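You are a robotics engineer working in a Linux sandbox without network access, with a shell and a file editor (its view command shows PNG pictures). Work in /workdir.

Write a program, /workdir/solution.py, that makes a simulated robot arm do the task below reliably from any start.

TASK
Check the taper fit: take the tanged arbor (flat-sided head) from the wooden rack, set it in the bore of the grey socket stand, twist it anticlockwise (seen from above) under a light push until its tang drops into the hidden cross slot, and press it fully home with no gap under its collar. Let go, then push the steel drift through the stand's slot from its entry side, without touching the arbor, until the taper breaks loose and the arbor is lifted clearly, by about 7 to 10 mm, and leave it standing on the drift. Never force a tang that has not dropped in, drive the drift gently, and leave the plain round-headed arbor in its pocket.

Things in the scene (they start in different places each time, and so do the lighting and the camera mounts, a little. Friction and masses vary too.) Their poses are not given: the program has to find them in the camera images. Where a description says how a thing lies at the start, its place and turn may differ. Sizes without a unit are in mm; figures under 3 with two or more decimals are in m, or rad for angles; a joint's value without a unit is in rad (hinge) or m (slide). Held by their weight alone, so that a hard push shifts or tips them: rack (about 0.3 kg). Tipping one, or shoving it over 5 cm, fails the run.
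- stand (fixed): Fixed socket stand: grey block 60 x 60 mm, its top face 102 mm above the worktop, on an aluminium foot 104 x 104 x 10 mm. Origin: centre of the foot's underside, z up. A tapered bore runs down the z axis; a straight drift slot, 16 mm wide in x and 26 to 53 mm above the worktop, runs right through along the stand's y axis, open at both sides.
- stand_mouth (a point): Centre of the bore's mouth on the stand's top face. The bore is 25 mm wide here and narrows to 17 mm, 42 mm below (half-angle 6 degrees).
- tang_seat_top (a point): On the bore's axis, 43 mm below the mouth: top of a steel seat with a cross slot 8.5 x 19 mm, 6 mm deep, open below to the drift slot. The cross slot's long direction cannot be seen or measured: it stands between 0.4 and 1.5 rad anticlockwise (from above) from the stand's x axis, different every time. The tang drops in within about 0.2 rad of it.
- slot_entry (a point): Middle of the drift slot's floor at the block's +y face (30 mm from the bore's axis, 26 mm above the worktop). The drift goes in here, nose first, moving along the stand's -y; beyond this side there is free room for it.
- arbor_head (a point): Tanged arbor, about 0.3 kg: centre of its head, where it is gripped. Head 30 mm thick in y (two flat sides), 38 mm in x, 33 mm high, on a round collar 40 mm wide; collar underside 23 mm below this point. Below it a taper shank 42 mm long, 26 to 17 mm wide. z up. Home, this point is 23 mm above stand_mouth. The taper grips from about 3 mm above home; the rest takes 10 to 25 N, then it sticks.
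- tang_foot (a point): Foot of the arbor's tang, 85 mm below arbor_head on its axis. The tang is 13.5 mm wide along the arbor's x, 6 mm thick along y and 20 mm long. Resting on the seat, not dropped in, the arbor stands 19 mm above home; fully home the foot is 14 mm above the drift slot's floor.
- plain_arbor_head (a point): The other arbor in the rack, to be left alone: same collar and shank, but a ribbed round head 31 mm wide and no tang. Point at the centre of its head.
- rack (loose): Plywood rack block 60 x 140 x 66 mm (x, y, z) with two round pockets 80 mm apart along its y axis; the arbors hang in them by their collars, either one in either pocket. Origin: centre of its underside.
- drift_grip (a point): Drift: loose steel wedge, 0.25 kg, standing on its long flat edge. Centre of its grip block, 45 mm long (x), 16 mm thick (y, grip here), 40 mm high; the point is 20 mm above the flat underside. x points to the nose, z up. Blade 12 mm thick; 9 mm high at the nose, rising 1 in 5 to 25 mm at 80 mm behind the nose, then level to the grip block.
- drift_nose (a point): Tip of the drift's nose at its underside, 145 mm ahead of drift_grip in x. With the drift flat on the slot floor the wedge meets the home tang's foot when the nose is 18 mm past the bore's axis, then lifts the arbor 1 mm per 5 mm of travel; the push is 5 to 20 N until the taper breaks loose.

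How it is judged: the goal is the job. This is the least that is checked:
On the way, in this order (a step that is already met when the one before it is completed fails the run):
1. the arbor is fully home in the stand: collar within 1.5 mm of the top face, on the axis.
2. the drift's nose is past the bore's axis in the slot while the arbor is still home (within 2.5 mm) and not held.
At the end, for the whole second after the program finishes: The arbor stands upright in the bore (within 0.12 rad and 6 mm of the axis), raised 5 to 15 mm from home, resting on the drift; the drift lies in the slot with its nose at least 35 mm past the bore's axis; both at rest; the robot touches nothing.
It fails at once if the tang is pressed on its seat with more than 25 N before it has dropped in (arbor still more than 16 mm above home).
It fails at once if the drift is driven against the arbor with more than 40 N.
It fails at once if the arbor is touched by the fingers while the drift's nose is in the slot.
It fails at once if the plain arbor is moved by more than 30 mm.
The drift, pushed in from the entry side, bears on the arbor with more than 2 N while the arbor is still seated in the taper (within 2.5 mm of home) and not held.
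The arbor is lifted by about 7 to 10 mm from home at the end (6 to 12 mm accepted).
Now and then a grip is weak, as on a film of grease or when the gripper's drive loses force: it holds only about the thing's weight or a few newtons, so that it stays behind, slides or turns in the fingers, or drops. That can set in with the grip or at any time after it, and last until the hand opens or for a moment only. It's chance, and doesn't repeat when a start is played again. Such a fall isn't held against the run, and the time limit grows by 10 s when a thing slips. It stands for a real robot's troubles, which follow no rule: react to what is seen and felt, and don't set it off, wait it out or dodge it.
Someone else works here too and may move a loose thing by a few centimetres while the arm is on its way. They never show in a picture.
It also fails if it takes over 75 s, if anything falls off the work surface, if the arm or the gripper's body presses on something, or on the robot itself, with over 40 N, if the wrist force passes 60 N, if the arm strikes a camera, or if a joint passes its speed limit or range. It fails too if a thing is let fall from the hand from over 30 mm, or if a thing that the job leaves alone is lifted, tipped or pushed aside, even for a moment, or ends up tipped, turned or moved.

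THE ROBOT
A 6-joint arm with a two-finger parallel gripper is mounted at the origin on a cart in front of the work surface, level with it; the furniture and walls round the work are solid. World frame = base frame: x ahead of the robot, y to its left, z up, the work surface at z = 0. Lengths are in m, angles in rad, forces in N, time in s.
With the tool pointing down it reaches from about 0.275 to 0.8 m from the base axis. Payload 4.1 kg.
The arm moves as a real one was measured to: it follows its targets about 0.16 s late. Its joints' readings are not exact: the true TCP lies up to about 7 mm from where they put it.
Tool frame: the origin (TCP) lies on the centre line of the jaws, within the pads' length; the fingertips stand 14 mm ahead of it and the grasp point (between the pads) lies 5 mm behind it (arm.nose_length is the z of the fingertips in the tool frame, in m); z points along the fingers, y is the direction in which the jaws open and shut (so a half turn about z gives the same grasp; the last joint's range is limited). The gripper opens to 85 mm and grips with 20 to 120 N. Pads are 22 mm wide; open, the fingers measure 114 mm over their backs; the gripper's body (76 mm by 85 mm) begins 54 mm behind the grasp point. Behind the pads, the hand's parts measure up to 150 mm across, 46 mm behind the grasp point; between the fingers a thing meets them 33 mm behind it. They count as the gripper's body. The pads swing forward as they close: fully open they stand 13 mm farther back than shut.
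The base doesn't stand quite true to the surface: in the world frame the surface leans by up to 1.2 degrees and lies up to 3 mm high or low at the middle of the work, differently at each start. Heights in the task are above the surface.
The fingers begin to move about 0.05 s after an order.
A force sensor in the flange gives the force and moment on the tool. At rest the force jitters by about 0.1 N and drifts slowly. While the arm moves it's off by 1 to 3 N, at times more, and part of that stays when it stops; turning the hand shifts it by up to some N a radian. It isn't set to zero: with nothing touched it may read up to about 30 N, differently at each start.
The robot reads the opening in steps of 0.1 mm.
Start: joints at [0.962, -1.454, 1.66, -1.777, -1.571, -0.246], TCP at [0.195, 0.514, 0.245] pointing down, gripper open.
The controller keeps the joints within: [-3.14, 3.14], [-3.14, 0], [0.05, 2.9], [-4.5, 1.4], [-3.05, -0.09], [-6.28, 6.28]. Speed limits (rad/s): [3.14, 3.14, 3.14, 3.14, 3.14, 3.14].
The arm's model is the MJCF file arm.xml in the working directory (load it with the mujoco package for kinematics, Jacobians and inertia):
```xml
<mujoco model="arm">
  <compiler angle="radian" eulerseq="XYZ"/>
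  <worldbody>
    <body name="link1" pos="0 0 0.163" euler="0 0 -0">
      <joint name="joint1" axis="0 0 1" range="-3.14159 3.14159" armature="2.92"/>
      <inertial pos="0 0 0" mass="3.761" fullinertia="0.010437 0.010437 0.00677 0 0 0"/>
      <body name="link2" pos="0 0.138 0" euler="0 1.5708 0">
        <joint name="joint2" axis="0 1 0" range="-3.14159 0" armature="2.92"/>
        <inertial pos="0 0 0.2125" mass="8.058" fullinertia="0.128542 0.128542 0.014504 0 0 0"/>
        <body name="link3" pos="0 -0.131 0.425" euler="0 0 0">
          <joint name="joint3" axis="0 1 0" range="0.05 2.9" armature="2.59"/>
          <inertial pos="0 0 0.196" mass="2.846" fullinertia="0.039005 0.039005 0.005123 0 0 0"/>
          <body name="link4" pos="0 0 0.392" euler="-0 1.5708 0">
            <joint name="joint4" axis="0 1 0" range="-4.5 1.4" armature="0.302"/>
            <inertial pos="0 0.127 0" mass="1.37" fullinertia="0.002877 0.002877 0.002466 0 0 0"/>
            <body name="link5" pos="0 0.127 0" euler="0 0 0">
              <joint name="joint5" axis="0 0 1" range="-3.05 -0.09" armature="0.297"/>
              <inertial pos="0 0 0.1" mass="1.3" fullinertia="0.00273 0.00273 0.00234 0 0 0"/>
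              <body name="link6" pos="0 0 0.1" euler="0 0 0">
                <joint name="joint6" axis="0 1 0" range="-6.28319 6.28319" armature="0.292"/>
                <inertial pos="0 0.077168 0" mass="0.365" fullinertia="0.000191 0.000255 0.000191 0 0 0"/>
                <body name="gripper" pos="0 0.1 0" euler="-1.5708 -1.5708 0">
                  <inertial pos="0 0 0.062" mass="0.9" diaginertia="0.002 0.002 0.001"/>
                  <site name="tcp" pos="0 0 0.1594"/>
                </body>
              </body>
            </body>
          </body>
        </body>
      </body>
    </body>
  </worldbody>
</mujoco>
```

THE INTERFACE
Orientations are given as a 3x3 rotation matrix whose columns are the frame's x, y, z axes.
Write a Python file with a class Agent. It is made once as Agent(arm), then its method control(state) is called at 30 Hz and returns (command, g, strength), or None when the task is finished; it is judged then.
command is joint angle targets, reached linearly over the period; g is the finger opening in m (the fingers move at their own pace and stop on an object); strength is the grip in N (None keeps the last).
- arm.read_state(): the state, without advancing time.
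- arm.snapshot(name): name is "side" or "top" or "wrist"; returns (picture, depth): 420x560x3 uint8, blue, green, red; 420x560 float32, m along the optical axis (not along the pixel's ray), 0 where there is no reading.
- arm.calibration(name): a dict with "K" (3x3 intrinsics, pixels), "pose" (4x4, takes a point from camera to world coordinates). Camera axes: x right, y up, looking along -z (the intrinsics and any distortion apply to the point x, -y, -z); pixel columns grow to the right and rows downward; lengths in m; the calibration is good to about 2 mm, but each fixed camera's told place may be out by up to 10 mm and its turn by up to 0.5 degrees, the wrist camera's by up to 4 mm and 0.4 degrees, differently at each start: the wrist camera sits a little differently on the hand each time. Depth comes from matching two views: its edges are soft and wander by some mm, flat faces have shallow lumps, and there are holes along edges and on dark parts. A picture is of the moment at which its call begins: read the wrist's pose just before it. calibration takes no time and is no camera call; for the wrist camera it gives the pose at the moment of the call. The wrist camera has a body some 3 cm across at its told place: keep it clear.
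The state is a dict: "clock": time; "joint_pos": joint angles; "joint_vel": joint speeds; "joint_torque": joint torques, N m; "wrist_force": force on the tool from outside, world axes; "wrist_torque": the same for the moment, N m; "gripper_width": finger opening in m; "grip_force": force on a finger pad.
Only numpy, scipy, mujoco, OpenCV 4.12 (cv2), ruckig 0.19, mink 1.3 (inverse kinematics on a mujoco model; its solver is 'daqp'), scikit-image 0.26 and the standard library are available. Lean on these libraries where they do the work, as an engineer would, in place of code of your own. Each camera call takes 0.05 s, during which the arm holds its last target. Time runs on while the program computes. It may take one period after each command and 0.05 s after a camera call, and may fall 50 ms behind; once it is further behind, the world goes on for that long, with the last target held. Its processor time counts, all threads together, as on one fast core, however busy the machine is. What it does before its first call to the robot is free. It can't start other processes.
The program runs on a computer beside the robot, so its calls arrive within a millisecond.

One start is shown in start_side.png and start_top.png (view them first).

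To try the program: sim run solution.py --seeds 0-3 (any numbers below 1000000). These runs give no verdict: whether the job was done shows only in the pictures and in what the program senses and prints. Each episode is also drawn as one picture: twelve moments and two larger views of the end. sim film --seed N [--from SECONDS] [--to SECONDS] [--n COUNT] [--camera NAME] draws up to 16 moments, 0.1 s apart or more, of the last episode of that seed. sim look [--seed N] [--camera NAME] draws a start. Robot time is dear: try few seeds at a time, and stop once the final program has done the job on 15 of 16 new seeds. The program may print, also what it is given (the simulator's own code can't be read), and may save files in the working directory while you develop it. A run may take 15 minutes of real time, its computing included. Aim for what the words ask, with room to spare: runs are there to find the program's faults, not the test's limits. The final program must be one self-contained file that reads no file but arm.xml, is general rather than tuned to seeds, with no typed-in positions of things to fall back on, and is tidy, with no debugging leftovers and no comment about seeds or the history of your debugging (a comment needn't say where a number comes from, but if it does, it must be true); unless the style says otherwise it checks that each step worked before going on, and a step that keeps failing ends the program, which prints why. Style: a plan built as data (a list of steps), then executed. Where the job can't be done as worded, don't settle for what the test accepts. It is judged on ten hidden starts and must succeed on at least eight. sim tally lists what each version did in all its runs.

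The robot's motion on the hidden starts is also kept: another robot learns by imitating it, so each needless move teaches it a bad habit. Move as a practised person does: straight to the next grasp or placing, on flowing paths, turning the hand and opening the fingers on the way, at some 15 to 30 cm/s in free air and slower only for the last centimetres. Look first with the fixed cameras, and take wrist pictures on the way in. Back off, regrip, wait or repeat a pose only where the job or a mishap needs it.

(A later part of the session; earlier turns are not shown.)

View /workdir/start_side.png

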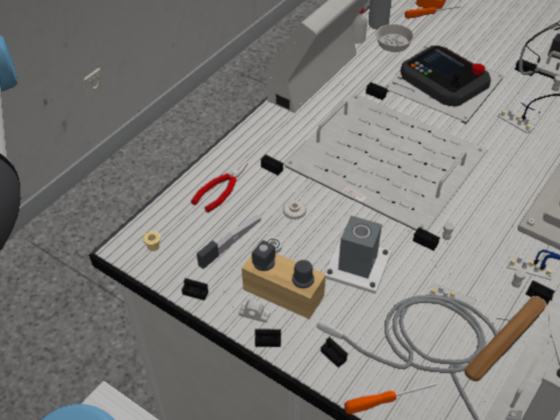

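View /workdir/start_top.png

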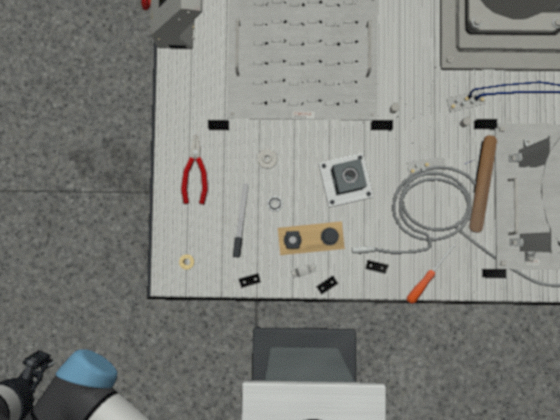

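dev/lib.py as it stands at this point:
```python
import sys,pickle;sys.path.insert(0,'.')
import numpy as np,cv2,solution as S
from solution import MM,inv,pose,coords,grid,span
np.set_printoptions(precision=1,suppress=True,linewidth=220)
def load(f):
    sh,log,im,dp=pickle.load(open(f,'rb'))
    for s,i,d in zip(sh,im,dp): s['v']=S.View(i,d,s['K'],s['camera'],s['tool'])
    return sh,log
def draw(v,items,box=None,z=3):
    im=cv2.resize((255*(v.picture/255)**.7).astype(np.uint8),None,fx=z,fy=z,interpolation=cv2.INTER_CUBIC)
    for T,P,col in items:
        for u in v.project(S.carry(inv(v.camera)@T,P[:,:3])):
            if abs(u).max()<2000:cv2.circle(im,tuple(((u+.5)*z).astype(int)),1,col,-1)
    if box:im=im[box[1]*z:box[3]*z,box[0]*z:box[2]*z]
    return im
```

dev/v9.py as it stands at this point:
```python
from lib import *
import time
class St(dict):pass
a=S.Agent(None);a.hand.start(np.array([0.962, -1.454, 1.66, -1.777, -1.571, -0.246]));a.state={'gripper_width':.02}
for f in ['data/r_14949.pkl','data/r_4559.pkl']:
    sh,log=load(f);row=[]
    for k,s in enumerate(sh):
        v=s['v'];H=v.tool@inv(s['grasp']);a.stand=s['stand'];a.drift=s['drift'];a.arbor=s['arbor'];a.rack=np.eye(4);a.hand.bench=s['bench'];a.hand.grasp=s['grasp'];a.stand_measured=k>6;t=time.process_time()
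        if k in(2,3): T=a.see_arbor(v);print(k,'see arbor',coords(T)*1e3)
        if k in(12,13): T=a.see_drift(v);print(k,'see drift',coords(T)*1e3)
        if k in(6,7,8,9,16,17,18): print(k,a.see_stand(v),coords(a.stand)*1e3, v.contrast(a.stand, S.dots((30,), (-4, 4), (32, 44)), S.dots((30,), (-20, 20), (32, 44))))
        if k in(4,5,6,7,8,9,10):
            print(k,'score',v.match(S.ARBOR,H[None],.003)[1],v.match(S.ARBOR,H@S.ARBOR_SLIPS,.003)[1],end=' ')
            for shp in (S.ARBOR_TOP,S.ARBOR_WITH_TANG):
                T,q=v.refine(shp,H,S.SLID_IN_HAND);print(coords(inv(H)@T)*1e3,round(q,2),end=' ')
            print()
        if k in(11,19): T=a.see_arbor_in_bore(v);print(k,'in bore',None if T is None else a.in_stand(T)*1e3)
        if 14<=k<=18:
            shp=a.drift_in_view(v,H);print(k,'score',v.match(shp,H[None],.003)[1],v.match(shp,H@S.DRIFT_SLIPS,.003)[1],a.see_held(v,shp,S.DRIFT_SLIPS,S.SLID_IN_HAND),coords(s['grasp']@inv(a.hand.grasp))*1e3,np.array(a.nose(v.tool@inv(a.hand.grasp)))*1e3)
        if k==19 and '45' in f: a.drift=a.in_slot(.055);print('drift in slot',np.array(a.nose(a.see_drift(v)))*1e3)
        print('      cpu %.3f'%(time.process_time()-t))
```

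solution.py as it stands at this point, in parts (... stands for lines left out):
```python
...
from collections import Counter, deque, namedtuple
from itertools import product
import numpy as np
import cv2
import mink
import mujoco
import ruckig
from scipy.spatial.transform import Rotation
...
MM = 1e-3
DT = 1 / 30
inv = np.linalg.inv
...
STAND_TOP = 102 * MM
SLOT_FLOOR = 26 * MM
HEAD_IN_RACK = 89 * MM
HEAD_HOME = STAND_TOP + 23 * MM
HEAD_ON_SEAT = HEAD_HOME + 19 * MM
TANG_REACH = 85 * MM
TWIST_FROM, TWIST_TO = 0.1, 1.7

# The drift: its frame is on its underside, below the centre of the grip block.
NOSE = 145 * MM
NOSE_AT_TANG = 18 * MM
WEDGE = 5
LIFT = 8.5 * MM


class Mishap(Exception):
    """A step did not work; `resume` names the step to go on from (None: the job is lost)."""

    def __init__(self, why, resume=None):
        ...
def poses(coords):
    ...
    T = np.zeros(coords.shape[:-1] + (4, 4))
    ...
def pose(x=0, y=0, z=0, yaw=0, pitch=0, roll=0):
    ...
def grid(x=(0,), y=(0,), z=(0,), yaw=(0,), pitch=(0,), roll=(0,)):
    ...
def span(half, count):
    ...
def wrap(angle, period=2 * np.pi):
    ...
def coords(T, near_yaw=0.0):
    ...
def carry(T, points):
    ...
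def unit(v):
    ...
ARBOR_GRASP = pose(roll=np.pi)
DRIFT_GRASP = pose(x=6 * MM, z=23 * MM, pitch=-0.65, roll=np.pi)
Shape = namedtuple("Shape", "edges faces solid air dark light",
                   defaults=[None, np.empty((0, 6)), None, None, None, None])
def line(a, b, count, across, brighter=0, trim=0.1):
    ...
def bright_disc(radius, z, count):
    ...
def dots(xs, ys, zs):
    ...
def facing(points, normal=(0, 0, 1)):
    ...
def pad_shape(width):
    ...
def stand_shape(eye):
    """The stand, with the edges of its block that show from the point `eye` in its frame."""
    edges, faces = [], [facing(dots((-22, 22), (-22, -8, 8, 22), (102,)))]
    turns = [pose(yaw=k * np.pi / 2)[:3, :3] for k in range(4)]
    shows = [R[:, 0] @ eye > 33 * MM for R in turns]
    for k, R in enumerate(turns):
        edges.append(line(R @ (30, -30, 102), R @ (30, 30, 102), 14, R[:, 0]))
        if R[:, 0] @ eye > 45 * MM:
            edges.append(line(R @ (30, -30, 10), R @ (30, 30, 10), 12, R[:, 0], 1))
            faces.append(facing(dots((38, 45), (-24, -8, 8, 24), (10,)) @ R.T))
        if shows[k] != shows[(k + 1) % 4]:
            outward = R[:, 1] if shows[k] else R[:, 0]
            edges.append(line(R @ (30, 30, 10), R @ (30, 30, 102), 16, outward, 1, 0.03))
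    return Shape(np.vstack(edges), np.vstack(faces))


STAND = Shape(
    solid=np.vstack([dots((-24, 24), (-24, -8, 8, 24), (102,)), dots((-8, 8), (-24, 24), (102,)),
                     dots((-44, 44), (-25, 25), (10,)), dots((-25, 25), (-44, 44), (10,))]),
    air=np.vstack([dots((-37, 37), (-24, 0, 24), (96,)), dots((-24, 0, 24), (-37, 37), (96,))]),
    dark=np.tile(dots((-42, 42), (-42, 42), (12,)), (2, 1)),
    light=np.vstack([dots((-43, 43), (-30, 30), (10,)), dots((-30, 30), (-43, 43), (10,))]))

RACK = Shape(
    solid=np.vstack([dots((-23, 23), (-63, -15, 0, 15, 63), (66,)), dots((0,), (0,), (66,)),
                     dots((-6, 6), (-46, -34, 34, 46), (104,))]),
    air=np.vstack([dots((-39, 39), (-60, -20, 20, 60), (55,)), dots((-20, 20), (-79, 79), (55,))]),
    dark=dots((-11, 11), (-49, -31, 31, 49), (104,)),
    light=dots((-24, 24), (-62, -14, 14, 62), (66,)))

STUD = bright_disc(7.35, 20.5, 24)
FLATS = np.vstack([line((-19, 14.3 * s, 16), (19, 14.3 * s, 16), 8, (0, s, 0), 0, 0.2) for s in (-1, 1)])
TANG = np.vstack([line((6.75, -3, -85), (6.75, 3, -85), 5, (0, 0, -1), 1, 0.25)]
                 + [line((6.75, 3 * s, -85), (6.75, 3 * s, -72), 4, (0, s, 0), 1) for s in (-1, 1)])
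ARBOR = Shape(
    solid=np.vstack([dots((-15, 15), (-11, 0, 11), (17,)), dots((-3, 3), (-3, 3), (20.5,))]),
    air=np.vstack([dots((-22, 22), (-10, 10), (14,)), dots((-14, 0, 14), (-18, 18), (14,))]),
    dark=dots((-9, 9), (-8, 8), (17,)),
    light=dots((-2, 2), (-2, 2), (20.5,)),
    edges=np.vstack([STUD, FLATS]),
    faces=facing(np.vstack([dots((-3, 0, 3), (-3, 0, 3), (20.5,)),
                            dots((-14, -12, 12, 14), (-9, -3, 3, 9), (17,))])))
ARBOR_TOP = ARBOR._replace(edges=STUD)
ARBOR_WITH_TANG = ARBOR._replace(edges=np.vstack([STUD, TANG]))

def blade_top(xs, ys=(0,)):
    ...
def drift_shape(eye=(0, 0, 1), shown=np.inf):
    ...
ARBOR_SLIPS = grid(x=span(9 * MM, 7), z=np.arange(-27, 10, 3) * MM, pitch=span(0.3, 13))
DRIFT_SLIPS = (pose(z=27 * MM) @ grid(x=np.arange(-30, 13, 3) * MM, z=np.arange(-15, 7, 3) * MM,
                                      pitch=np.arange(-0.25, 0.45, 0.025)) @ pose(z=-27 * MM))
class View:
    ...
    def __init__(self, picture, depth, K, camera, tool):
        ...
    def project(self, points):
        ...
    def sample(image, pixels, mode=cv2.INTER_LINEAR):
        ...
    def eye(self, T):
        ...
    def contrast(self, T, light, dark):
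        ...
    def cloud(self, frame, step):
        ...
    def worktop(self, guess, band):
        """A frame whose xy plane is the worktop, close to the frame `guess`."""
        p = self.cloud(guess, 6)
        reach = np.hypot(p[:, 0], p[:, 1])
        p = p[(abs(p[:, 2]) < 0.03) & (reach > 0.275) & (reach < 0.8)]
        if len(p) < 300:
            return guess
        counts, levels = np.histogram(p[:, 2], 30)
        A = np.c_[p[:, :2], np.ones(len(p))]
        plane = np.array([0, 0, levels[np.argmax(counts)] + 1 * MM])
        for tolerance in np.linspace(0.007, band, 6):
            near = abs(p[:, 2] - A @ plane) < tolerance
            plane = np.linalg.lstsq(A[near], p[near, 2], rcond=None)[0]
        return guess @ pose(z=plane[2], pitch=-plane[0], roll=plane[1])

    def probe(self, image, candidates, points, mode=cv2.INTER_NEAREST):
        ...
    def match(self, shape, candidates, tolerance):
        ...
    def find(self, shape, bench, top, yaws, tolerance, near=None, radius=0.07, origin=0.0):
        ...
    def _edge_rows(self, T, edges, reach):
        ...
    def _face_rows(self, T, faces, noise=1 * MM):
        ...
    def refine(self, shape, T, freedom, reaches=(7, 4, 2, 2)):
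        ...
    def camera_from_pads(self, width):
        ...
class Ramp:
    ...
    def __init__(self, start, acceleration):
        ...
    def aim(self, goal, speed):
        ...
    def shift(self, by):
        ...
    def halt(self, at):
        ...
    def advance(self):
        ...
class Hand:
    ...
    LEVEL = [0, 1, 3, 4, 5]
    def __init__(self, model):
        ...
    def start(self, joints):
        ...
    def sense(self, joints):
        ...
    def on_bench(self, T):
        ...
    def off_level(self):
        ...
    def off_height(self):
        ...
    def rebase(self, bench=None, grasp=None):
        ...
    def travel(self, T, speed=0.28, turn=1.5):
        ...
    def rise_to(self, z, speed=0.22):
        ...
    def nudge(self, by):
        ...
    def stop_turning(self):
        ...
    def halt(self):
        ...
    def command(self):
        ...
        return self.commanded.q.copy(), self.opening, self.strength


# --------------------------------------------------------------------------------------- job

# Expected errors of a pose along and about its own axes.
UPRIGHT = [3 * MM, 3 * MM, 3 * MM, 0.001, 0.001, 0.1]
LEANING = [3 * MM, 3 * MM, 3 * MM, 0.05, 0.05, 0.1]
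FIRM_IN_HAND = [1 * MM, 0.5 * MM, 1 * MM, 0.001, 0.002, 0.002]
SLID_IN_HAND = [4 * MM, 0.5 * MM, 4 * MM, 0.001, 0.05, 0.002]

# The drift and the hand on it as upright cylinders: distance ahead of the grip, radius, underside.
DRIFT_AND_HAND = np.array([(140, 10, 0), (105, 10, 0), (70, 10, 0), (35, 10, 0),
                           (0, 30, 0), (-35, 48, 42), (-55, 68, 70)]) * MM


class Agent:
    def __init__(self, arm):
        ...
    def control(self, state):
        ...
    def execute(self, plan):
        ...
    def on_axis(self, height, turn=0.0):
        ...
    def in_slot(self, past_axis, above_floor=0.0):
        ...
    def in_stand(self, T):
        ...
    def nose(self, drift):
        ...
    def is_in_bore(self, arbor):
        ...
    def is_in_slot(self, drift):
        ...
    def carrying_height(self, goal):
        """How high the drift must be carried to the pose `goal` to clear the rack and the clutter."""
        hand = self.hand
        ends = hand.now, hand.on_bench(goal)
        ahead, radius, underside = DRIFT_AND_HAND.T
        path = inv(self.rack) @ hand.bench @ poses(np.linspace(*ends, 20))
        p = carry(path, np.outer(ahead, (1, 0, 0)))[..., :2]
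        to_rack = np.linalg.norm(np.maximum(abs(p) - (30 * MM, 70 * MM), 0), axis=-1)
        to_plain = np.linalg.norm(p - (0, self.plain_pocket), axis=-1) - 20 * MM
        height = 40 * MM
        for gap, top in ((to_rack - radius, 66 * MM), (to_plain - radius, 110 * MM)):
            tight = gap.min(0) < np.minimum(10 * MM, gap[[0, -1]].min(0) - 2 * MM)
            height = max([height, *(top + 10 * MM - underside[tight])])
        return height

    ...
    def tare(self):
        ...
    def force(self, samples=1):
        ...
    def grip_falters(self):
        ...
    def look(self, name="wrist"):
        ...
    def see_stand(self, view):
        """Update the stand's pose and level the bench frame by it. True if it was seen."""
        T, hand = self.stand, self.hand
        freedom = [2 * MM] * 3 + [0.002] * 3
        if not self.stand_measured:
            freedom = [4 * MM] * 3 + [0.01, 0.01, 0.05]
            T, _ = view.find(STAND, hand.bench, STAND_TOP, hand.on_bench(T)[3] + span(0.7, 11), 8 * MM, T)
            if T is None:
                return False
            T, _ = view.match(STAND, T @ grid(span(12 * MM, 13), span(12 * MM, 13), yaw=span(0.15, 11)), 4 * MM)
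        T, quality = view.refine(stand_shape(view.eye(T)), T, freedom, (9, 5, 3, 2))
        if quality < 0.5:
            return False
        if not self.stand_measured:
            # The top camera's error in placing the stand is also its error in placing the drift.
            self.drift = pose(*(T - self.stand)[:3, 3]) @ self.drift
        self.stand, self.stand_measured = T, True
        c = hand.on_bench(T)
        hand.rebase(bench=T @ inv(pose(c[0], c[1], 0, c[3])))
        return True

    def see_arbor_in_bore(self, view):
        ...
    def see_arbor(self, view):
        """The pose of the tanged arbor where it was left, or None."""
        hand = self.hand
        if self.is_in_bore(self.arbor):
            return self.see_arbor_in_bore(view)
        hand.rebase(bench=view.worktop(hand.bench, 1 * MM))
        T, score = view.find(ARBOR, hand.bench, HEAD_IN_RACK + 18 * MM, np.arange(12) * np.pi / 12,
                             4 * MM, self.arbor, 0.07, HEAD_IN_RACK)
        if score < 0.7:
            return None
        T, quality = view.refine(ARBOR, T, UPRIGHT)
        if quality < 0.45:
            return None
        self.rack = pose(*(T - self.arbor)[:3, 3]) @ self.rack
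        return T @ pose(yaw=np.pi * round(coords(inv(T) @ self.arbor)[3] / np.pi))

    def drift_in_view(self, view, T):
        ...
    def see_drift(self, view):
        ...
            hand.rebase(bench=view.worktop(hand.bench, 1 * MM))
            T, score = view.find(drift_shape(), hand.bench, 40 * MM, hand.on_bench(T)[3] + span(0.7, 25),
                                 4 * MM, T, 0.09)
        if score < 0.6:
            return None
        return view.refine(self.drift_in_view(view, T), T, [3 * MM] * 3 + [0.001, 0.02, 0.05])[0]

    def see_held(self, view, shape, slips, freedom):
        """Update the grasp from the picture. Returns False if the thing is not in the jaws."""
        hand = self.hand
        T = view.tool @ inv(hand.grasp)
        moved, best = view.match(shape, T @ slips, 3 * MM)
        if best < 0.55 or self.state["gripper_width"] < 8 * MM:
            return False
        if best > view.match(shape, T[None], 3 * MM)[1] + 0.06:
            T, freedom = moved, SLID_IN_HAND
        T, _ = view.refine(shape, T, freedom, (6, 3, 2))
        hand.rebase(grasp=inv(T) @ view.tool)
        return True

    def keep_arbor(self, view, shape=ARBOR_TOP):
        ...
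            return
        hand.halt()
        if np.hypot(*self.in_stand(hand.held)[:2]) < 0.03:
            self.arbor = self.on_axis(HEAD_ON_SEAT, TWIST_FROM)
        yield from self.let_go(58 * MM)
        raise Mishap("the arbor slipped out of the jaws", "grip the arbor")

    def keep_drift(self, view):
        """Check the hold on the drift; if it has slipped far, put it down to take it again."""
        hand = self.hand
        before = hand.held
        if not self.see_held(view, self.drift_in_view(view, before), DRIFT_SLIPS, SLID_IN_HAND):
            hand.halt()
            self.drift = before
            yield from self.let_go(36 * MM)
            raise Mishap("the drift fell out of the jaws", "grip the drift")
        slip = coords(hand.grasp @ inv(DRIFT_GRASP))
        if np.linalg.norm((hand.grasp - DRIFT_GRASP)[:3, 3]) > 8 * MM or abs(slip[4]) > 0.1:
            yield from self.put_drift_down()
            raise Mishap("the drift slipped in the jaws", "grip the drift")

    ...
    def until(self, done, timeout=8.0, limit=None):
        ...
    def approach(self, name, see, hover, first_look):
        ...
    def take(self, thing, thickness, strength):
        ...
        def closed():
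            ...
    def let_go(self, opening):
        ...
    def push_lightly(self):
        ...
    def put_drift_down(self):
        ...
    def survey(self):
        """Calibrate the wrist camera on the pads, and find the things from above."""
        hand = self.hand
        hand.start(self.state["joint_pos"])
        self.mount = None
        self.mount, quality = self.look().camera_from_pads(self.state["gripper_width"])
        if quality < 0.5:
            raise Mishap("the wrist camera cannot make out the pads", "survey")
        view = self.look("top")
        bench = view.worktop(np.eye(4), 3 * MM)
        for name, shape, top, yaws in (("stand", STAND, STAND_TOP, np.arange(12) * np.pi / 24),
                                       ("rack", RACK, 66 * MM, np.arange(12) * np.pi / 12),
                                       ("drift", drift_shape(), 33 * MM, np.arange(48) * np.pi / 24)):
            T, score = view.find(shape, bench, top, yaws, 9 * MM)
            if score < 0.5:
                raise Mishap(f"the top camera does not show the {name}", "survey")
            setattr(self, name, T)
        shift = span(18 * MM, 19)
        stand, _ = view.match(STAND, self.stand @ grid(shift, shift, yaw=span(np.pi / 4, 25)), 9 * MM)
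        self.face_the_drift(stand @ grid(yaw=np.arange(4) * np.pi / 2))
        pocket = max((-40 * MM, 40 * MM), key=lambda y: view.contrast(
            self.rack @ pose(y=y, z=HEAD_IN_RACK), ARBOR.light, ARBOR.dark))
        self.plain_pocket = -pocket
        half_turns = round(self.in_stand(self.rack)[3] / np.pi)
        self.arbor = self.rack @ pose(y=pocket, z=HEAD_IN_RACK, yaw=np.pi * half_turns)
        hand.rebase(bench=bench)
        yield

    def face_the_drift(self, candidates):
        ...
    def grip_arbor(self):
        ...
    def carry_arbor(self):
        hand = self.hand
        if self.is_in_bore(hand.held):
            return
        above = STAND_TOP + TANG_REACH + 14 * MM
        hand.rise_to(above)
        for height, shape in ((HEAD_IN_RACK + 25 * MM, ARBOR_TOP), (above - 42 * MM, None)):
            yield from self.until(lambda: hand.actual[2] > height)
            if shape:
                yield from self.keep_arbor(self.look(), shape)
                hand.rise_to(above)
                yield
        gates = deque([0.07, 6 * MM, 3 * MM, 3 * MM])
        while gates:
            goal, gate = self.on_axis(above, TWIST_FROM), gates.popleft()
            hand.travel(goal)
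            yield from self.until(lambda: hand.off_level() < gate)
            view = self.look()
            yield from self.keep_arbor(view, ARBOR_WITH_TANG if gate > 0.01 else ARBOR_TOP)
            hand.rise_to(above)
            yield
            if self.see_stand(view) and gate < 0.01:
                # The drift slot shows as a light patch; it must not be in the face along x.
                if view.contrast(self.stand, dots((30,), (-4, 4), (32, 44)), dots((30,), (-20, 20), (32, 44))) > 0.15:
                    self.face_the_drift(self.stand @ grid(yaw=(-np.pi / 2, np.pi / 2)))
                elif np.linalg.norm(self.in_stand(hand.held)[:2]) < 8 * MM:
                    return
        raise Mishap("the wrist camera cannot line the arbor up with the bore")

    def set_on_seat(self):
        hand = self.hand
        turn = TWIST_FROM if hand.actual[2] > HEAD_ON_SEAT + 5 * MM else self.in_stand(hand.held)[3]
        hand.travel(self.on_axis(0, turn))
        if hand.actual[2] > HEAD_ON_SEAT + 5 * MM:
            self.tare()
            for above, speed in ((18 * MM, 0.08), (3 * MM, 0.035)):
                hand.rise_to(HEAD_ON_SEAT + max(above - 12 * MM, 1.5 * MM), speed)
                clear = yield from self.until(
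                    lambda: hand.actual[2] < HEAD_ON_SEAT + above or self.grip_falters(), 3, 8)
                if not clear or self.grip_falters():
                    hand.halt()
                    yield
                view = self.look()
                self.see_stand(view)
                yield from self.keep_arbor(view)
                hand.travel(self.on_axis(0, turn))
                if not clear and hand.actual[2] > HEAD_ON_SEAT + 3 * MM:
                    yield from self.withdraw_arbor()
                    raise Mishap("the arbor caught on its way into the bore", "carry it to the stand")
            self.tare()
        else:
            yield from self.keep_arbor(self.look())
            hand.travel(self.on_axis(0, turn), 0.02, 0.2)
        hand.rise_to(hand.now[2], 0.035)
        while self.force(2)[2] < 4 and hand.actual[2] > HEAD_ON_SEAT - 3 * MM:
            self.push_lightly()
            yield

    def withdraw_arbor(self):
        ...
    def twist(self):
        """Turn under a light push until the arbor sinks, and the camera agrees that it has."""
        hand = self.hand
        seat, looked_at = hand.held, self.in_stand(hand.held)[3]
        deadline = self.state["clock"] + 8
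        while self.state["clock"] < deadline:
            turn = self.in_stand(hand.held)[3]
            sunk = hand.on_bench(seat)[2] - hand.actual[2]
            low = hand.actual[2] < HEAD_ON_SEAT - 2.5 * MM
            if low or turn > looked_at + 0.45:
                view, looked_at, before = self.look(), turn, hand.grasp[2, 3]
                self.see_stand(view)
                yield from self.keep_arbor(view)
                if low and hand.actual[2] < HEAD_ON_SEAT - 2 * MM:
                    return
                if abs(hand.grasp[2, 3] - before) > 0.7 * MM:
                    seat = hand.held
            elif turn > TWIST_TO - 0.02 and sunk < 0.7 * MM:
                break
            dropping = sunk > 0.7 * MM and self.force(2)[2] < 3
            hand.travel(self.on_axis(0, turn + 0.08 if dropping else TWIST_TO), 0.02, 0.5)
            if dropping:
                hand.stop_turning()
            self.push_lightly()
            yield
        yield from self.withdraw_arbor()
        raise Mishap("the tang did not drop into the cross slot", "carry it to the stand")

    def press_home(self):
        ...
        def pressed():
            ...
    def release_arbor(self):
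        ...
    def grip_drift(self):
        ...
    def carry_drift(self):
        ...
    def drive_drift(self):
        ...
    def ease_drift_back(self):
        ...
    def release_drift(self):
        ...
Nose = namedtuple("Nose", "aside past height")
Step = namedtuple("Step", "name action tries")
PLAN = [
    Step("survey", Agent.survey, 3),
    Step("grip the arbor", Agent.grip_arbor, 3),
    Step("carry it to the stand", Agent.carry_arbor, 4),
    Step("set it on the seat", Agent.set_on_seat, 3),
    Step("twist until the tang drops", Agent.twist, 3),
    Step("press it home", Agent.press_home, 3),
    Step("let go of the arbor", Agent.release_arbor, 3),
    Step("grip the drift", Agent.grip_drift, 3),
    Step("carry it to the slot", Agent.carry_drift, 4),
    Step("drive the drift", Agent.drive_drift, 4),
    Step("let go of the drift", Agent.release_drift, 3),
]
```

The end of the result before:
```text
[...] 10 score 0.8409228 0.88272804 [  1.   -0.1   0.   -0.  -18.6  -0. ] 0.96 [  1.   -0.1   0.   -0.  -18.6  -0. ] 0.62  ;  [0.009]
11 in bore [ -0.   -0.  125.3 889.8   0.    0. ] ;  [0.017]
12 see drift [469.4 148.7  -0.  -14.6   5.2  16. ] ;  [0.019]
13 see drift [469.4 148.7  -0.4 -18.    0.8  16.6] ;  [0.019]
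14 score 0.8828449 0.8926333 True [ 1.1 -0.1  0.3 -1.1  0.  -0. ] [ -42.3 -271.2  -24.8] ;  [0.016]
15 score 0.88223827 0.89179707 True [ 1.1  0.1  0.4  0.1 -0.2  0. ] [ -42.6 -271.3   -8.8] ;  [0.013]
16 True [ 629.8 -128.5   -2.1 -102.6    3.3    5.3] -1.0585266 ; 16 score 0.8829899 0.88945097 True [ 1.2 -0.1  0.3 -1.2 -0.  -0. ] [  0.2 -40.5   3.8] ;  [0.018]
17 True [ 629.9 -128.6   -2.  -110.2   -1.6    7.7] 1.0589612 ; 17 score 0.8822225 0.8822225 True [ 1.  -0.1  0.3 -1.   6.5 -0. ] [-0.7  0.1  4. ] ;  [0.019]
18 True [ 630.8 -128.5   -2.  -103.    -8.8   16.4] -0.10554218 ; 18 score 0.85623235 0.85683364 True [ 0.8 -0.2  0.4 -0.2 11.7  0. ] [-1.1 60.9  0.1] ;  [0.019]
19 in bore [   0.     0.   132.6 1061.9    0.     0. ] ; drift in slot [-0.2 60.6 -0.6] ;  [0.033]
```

```bash
cd /workdir; cat > dev/v10.py <<'E'
from lib import *
for f in ['data/r_14949.pkl','data/r_4559.pkl']:
    sh,log=load(f);row=[]
    for k,s in enumerate(sh):
        v=s['v'];H=v.tool@inv(s['grasp'])
        if k in (6,7,8,9,10,11,16,17,18,19):
            T0=sh[12]['stand'];b=v.worktop(s['bench'],.001);shp=S.stand_shape(v.eye(T0));T,q=v.refine(shp,T0,[.004]*3+[.02]*3,(9,5,3,2,2))
            T1,q1=v.refine(S.Shape(shp.edges),T0,[.004]*3+[.02]*3,(9,5,3,2,2))
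            print(k,'plane n',b[:2,2]*1e3,'fit n',T[:2,2]*1e3,'edges only',T1[:2,2]*1e3,'z above plane',(inv(b)@T)[2,3].round(4)*1e3,(inv(b)@T1)[2,3].round(4)*1e3,'yaw',coords(T)[3].round(4),round(q,2))
    for xs,ys in [((-14,-12,12,14),(-9,-3,3,9)),((-11,-8,8,11),(-9,9)),((-13,-11,11,13),(-8,-4,4,8)),((-12,-11,11,12),(-8,-6,6,8))]:
        r=[]
        for s in sh[4:11]:
            v=s['v'];H=v.tool@inv(s['grasp']);F=S.facing(np.vstack([S.dots((-3, 0, 3), (-3, 0, 3), (20.5,)),S.dots(xs,ys,(17,))]))
            r.append(coords(inv(H)@v.refine(S.Shape(S.STUD,F),H,S.SLID_IN_HAND)[0])[4]*1e3)
        print(xs,np.array(r))
    v=sh[5]['v'];H=v.tool@inv(sh[5]['grasp']);P=v.cloud(H,1);m=(abs(abs(P[:,1])-9.5)<1.5)&(P[:,2]>10)&(P[:,2]<25)
    print(np.array([np.median(P[m&(abs(P[:,0]-x*1e-3)<.001),2]) for x in range(-16,18,2)])*1e3 if 0 else '')
    m=(abs(abs(P[:,1])-.0095)<.0015)&(P[:,2]>.010)&(P[:,2]<.025)
    print(np.array([np.median(P[m&(abs(P[:,0]-x*1e-3)<.001),2]) for x in range(-16,18,2)])*1e3)
    m=(abs(P[:,1])<.008)&(P[:,0]>.012)&(P[:,0]<.025)
    print(np.array([np.median(P[m&(abs(P[:,2]-x*1e-3)<.001),0]) for x in range(-14,16,2)])*1e3)
E
python dev/v10.py 2>&1 | grep -v -i warn
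```

```text
6 plane n [22.6  3.9] fit n [23.6  6.5] edges only [23.2  5.7] z above plane -0.1 -1.0 yaw 0.2107 0.98
7 plane n [22.1  4.4] fit n [24.6  5.5] edges only [23.9  5. ] z above plane 0.0 -1.1 yaw 0.2139 0.85
8 plane n [22.1  4.5] fit n [23.9  6.7] edges only [23.4  6. ] z above plane -0.1 -0.8 yaw 0.2168 0.8
9 plane n [21.2  6.9] fit n [23.8  7.3] edges only [22.7  7.4] z above plane -0.1 -1.0 yaw 0.2119 0.81
10 plane n [21.4  6.7] fit n [24.   7.4] edges only [22.9  7.7] z above plane -0.1 -0.8 yaw 0.2112 0.81
11 plane n [21.5  6.7] fit n [23.9  7.1] edges only [23.6  7.6] z above plane -0.2 -0.9 yaw 0.2092 0.91
16 plane n [ 9.4 -4. ] fit n [ 19.  -14.7] edges only [11.9  2.4] z above plane -0.4 -0.9 yaw 0.2062 0.76
17 plane n [ 9.4 -3.5] fit n [ 14.6 -15.8] edges only [8.1 0.1] z above plane -0.5 -1.1 yaw 0.2131 0.89
18 plane n [ 9.5 -2.3] fit n [ 15.8 -15.9] edges only [ 9.9 -0.4] z above plane -0.6 -0.9 yaw 0.2125 0.84
19 plane n [ 9.8 -4.4] fit n [ 9.4 -1.3] edges only [10.2 -4.1] z above plane -0.1 -1.1 yaw 0.2145 0.97
(-14, -12, 12, 14) [-20.7 -18.1 -19.1 -24.3 -15.7 -23.  -16.9]
(-11, -8, 8, 11) [-36.8 -34.8 -37.1 -38.8 -38.8 -39.7 -34. ]
(-13, -11, 11, 13) [-21.4 -22.7 -24.3 -25.1 -19.4 -21.8 -20.6]
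(-12, -11, 11, 12) [-23.3 -22.8 -25.4 -24.2 -20.2 -26.6 -23.6]

[16.2 16.8 16.7 16.8 16.8 16.7 16.6 16.7 16.7 16.7 16.7 16.8 16.7 16.6 16.7 16.7 16.5]
[18.8 19.1 19.4 19.7 19.5 19.4 19.4 19.5 19.4 19.5 19.4 19.3 19.5 19.5 18.9]
6 plane n [  1.9 -10.7] fit n [ 11.6 -12.4] edges only [ 11.6 -12.1] z above plane 0.6 0.0 yaw -0.1102 0.93
7 plane n [  2.  -10.8] fit n [  5.3 -10.7] edges only [  4.8 -11. ] z above plane 0.3 -0.1 yaw -0.1019 0.86
8 plane n [  1.9 -10.9] fit n [  4.1 -10.8] edges only [  3.9 -10.7] z above plane 0.3 -0.0 yaw -0.1006 0.8
9 plane n [ 0.6 -7. ] fit n [ 3.7 -5.3] edges only [ 3.5 -5.4] z above plane 0.3 0.2 yaw -0.1019 0.82
10 plane n [ 0.3 -7.5] fit n [ 3.9 -5.5] edges only [ 3.5 -5.6] z above plane 0.3 -0.0 yaw -0.1032 0.81
11 plane n [ 0.1 -7.3] fit n [ 3.8 -5.6] edges only [ 4.3 -5.5] z above plane 0.6 0.9 yaw -0.1028 0.89
16 plane n [-11.1 -16.4] fit n [ -8.1 -19.7] edges only [-9.7 -6.4] z above plane 0.1 -0.2 yaw -0.1047 0.76
17 plane n [-10.9 -16.1] fit n [-11.4 -21.1] edges only [-11.6 -12.5] z above plane 0.2 -0.3 yaw -0.102 0.89
18 plane n [-10.6 -17.3] fit n [-10.5 -15.5] edges only [-10.5 -15.6] z above plane 0.3 0.2 yaw -0.1022 0.95
19 plane n [ -9.9 -17.3] fit n [-10.6 -14.6] edges only [-10.4 -14.6] z above plane 0.5 0.4 yaw -0.1024 0.82
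(-14, -12, 12, 14) [-18.5 -17.3 -17.2 -14.7 -17.9 -20.3 -18.6]
(-11, -8, 8, 11) [-30.1 -31.3 -31.4 -30.9 -31.1 -29.1 -30. ]
(-13, -11, 11, 13) [-19.1 -18.6 -20.5 -17.9 -19.7 -18.7 -18.4]
(-12, -11, 11, 12) [-19.4 -20.9 -13.8 -17.6 -17.3 -19.5 -19.2]

[16.  17.  17.1 17.  17.1 17.1 17.  17.1 17.  17.  17.  17.1 17.1 17.1 17.  17.  16.7]
[18.6 19.  19.4 19.5 19.5 19.5 19.5 19.5 19.5 19.5 19.6 19.7 19.7 19.7 19.2]
```

```bash
cd /workdir; python - <<'E'
s=open('solution.py').read()
a=s.index('        T, hand = self.stand, self.hand\n        freedom');b=s.index('        if quality < 0.5:\n            return False\n        if not self.stand_measured:')
s=s[:a]+'''        hand = self.hand
        worktop = view.worktop(hand.bench, 1 * MM)
        T = worktop @ poses(coords(inv(worktop) @ self.stand) * (1, 1, 0, 1, 0, 0))
        if not self.stand_measured:
            for half, turn, tolerance in ((42 * MM, 0.3, 7 * MM), (7 * MM, 0.1, 3 * MM)):
                T, _ = view.match(STAND, T @ grid(span(half, 17), span(half, 17), yaw=span(turn, 9)), tolerance)
        T, quality = view.refine(stand_shape(view.eye(T)), T, [3 * MM] * 3 + [0.0003, 0.0003, 0.03], (9, 5, 3, 2))
'''+s[b:]
s=s.replace("dots((38, 45), (-24, -8, 8, 24), (10,))","dots((38, 45), (-26, -20, 20, 26), (10,))")
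s=s.replace("np.linspace(0.007, band, 6)","np.linspace(2 * band + 2 * MM, band, 6)")
s=s.replace('''dots((-14, -12, 12, 14), (-9, -3, 3, 9), (17,))])))
ARBOR_TOP = ARBOR._replace(edges=STUD)
ARBOR_WITH_TANG = ARBOR._replace(edges=np.vstack([STUD, TANG]))
''','''dots((-14, -13, -12, 12, 13, 14), range(-10, 11), (17,))])))
HELD_ARBOR = ARBOR._replace(edges=STUD, air=dots((-22, 23), (-6, 6), (14,)))
''')
a=s.index('TANG = np.vstack');b=s.index('ARBOR = Shape(');s=s[:a]+s[b:]
a=s.index('    def see_held(');b=s.index('    def keep_drift(')
s=s[:a]+'''    def see_held(self, view, shape, slips):
        """Update the grasp from the picture. Returns False if the thing is not in the jaws."""
        expected = self.hand.held
        T, score = view.match(shape, expected @ slips, 3 * MM)
        if score < 0.55 or self.state["gripper_width"] < 8 * MM:
            return False
        T, _ = view.refine(shape, T, SLID_IN_HAND, (8, 4, 2))
        if abs(coords(inv(expected) @ T)[4]) < 0.012:
            T, _ = view.refine(shape, expected @ pose(*(inv(expected) @ T)[:3, 3]), FIRM_IN_HAND, (2,))
        self.hand.rebase(grasp=inv(T) @ view.tool)
        return True

    def keep_arbor(self, view):
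        """Check the hold on the arbor; if it is lost, open the jaws to take it again."""
        hand = self.hand
        if self.see_held(view, HELD_ARBOR, ARBOR_SLIPS) and hand.grasp[2, 3] < 20 * MM:
            return
        hand.halt()
        if np.hypot(*self.in_stand(hand.held)[:2]) < 0.03:
            self.arbor = self.on_axis(HEAD_ON_SEAT, TWIST_FROM)
        yield from self.let_go(58 * MM)
        raise Mishap("the arbor slipped out of the jaws", "grip the arbor")

'''+s[b:]
s=s.replace("DRIFT_SLIPS, SLID_IN_HAND):","DRIFT_SLIPS):")
s=s.replace('''FIRM_IN_HAND = [1 * MM, 0.5 * MM, 1 * MM, 0.001, 0.002, 0.002]
SLID_IN_HAND = [4 * MM, 0.5 * MM, 4 * MM, 0.001, 0.05, 0.002]''','''FIRM_IN_HAND = [1 * MM, 0.5 * MM, 1 * MM, 0.0001, 0.0001, 0.0005]
SLID_IN_HAND = [4 * MM, 0.5 * MM, 4 * MM, 0.0001, 0.05, 0.0005]''').replace("LEANING = [3 * MM, 3 * MM, 3 * MM, 0.05, 0.05, 0.1]\n","")
s=s.replace('''        for height, shape in ((HEAD_IN_RACK + 25 * MM, ARBOR_TOP), (above - 42 * MM, None)):
            yield from self.until(lambda: hand.actual[2] > height)
            if shape:
                yield from self.keep_arbor(self.look(), shape)
                hand.rise_to(above)
                yield
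''','''        yield from self.until(lambda: hand.actual[2] > above - 55 * MM)
        yield from self.keep_arbor(self.look())
        hand.rise_to(above)
        yield
        yield from self.until(lambda: hand.now[2] > above - 15 * MM)
''').replace("self.keep_arbor(view, ARBOR_WITH_TANG if gate > 0.01 else ARBOR_TOP)","self.keep_arbor(view)")
s=s.replace("LIFT = 8.5 * MM","LIFT = 8.7 * MM")
open('solution.py','w').write(s)
t=open('dev/v9.py').read()
a=t.index("            print(k,'score',v.match(S.ARBOR");b=t.index("        if k in(11,19)")
t=t[:a]+"            a.hand.tool=v.tool;T,sc=v.match(S.HELD_ARBOR,H@S.ARBOR_SLIPS,.003);print(k,'held',sc,coords(inv(H)@v.refine(S.HELD_ARBOR,T,S.SLID_IN_HAND,(8,4,2))[0])*1e3,a.see_held(v,S.HELD_ARBOR,S.ARBOR_SLIPS),coords(s['grasp']@inv(a.hand.grasp))*1e3)\n"+t[b:]
t=t.replace(",S.DRIFT_SLIPS,S.SLID_IN_HAND)",",S.DRIFT_SLIPS)").replace("t=time.process_time()","a.hand.tool=v.tool;t=time.process_time()",1)
open('dev/v9.py','w').write(t)
E
python dev/v9.py | awk '/cpu/{printf " [%s]\n",$2;next}{printf "%s ; ",$0}'
```

```text
 [0.000]
 [0.000]
2 see arbor [460.    0.6  90.3  -9.3  21.8  -3.9] ;  [0.031]
3 see arbor [460.8   0.4  90.1 -29.3  21.9  -3.2] ;  [0.027]
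4 held 0.9274696 [ 0.6 -0.2 -0.4 -0.  -3.8 -0. ] True [ 0.5 -0.2 -0.3  0.  -0.  -0. ] ;  [0.015]
5 held 0.9448902 [ 0.5 -0.2 -0.4  0.  -1.6  0. ] True [ 0.5 -0.2 -0.4  0.  -0.   0. ] ;  [0.013]
6 True [631.  -67.1  -1.2 210.1  23.1   0.8] -0.0034484863 ; 6 held 0.9037204 [ 0.5 -0.2 -0.4 -0.   0.9  0. ] True [ 0.5 -0.2 -0.4  0.  -0.   0. ] ;  [0.044]
7 True [631.3 -66.9  -0.7 213.7  22.9   0.3] -0.013987541 ; 7 held 0.8879651 [ 0.6 -0.2 -0.4 -0.  -2.6 -0. ] True [ 0.5 -0.2 -0.4  0.  -0.  -0. ] ;  [0.020]
8 True [631.8 -66.7  -0.9 216.1  22.7   0.3] -0.024315834 ; 8 held 0.8928561 [ 0.4 -0.2 -0.4  0.   3.3 -0. ] True [ 0.5 -0.2 -0.4  0.   0.  -0. ] ;  [0.022]
9 True [631.9 -67.   -1.1 211.9  22.4  -2.3] -0.011113167 ; 9 held 0.8885374 [ 0.5 -0.2 -0.4 -0.  -1.9 -0. ] True [ 0.5 -0.2 -0.4  0.  -0.  -0. ] ;  [0.026]
10 held 0.90788424 [ 0.5 -0.2 -0.3  0.   3.6  0. ] True [ 0.5 -0.2 -0.3  0.   0.  -0. ] ;  [0.014]
11 in bore [  0.    0.  125.6 553.6   0.    0. ] ;  [0.021]
12 see drift [465.1 195.7   1.7  -6.9  24.5   2.8] ;  [0.022]
13 see drift [465.3 196.9   1.6  -4.7  23.1   4.7] ;  [0.026]
14 score 0.8706211 0.90656173 True [ 0.8 -0.  -0.3 -0.1  0.  -0. ] [  34.6 -258.8  -25.5] ;  [0.020]
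15 score 0.88307345 0.90995365 True [ 0.8 -0.2 -0.4  0.1  0.   0. ] [  34.2 -258.5   -9.7] ;  [0.022]
16 True [631.9 -66.9  -0.9 210.4   8.4   5.7] 0.0 ; 16 score 0.5980906 0.87518716 True [-1.5 -0.2 -0.9 -0.1 73.1 -0. ] [  0.1 -44.2  -7.5] ;  [0.122]
17 True [632.1 -67.1  -0.7 211.9   8.5   5.3] -1.9756218 ; 17 score 0.62171465 0.86536855 True [-1.6 -0.2 -0.8 -0.1 72.6 -0. ] [ -0.3 -29.6  -6.2] ;  [0.029]
18 True [632.1 -67.7  -0.5 213.9   8.8   4.2] -0.9829564 ; 18 score 0.6228109 0.87180716 True [-2.5 -0.4 -0.7 -0.4 71.8 -0. ] [  0.6 -30.7 -16.3] ;  [0.025]
19 in bore None ;  [0.016]
 [0.000]
 [0.000]
2 see arbor [507.7   2.1  87.   34.5   1.3  10.2] ;  [0.021]
3 see arbor [508.1   2.7  86.9   3.8   1.9  10.5] ;  [0.020]
4 held 0.95867753 [ 0.7 -0.1 -0.   0.  -4.1 -0. ] True [ 0.6 -0.1 -0.   0.  -0.  -0. ] ;  [0.015]
5 held 0.97781616 [ 0.7 -0.1  0.  -0.  -2.7  0. ] True [ 0.6 -0.1  0.   0.  -0.   0. ] ;  [0.015]
6 True [ 629.9 -129.1   -3.2 -110.5    3.4   10.5] 0.018695593 ; 6 held 0.94345224 [ 0.7 -0.1 -0.  -0.  -4.8 -0. ] True [ 0.6 -0.1 -0.1  0.  -0.  -0. ] ;  [0.051]
7 True [ 629.3 -128.3   -2.9 -102.1    3.2   10.5] 0.014385939 ; 7 held 0.95947087 [ 0.6 -0.1 -0.1 -0.  -0.   0. ] True [ 0.6 -0.1 -0.1  0.   0.   0. ] ;  [0.028]
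8 True [ 629.9 -128.1   -2.9 -100.7    3.1   10.6] -0.032635212 ; 8 held 0.9708722 [ 0.6 -0.1 -0.   0.  -0.4  0. ] True [ 0.6 -0.1 -0.   0.  -0.   0. ] ;  [0.028]
9 True [ 630.2 -128.5   -2.9 -102.     1.5    6.6] -0.0047619343 ; 9 held 0.95614326 [ 0.7 -0.1 -0.1 -0.  -1.6  0. ] True [ 0.6 -0.1 -0.1  0.  -0.   0. ] ;  [0.029]
10 held 0.9602281 [ 0.7 -0.1  0.1 -0.  -2.6  0. ] True [ 0.6 -0.1  0.   0.  -0.   0. ] ;  [0.016]
11 in bore [  0.    0.  125.4 890.1   0.    0. ] ;  [0.026]
12 see drift [469.4 148.7  -0.  -14.7   5.2  16. ] ;  [0.026]
13 see drift [469.4 148.7  -0.3 -17.9   0.6  16.7] ;  [0.024]
14 score 0.8828449 0.8926333 True [ 1.1 -0.1  0.3 -0.1  0.  -0. ] [ -42.3 -271.3  -24.8] ;  [0.021]
15 score 0.88223827 0.89179707 True [ 1.1  0.1  0.4 -0.1 -0.   0. ] [ -42.6 -271.2   -8.9] ;  [0.020]
16 True [ 630.1 -128.4   -2.6 -102.4   -9.3   17.5] -1.0585266 ; 16 score 0.8829899 0.88945097 True [ 1.2 -0.2  0.3 -0.2  0.  -0. ] [  0.3 -40.9   3.8] ;  [0.034]
17 True [ 630.4 -128.5   -2.3 -102.6   -9.3   17.1] 1.066004 ; 17 score 0.8822225 0.8822225 True [ 1.3 -0.2 -0.  -0.1  0.  -0. ] [-1.   0.3  4.9] ;  [0.033]
18 True [ 630.8 -128.4   -2.1 -102.2   -8.7   18.3] -0.10243654 ; 18 score 0.85623235 0.85683364 True [ 1.3 -0.2  0.  -0.   0.  -0. ] [-1.1 61.5  1.7] ;  [0.029]
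19 in bore [  -0.     0.   132.8 1061.5    0.     0. ] ; drift in slot [-0.1 60.7 -0.5] ;  [0.049]
```

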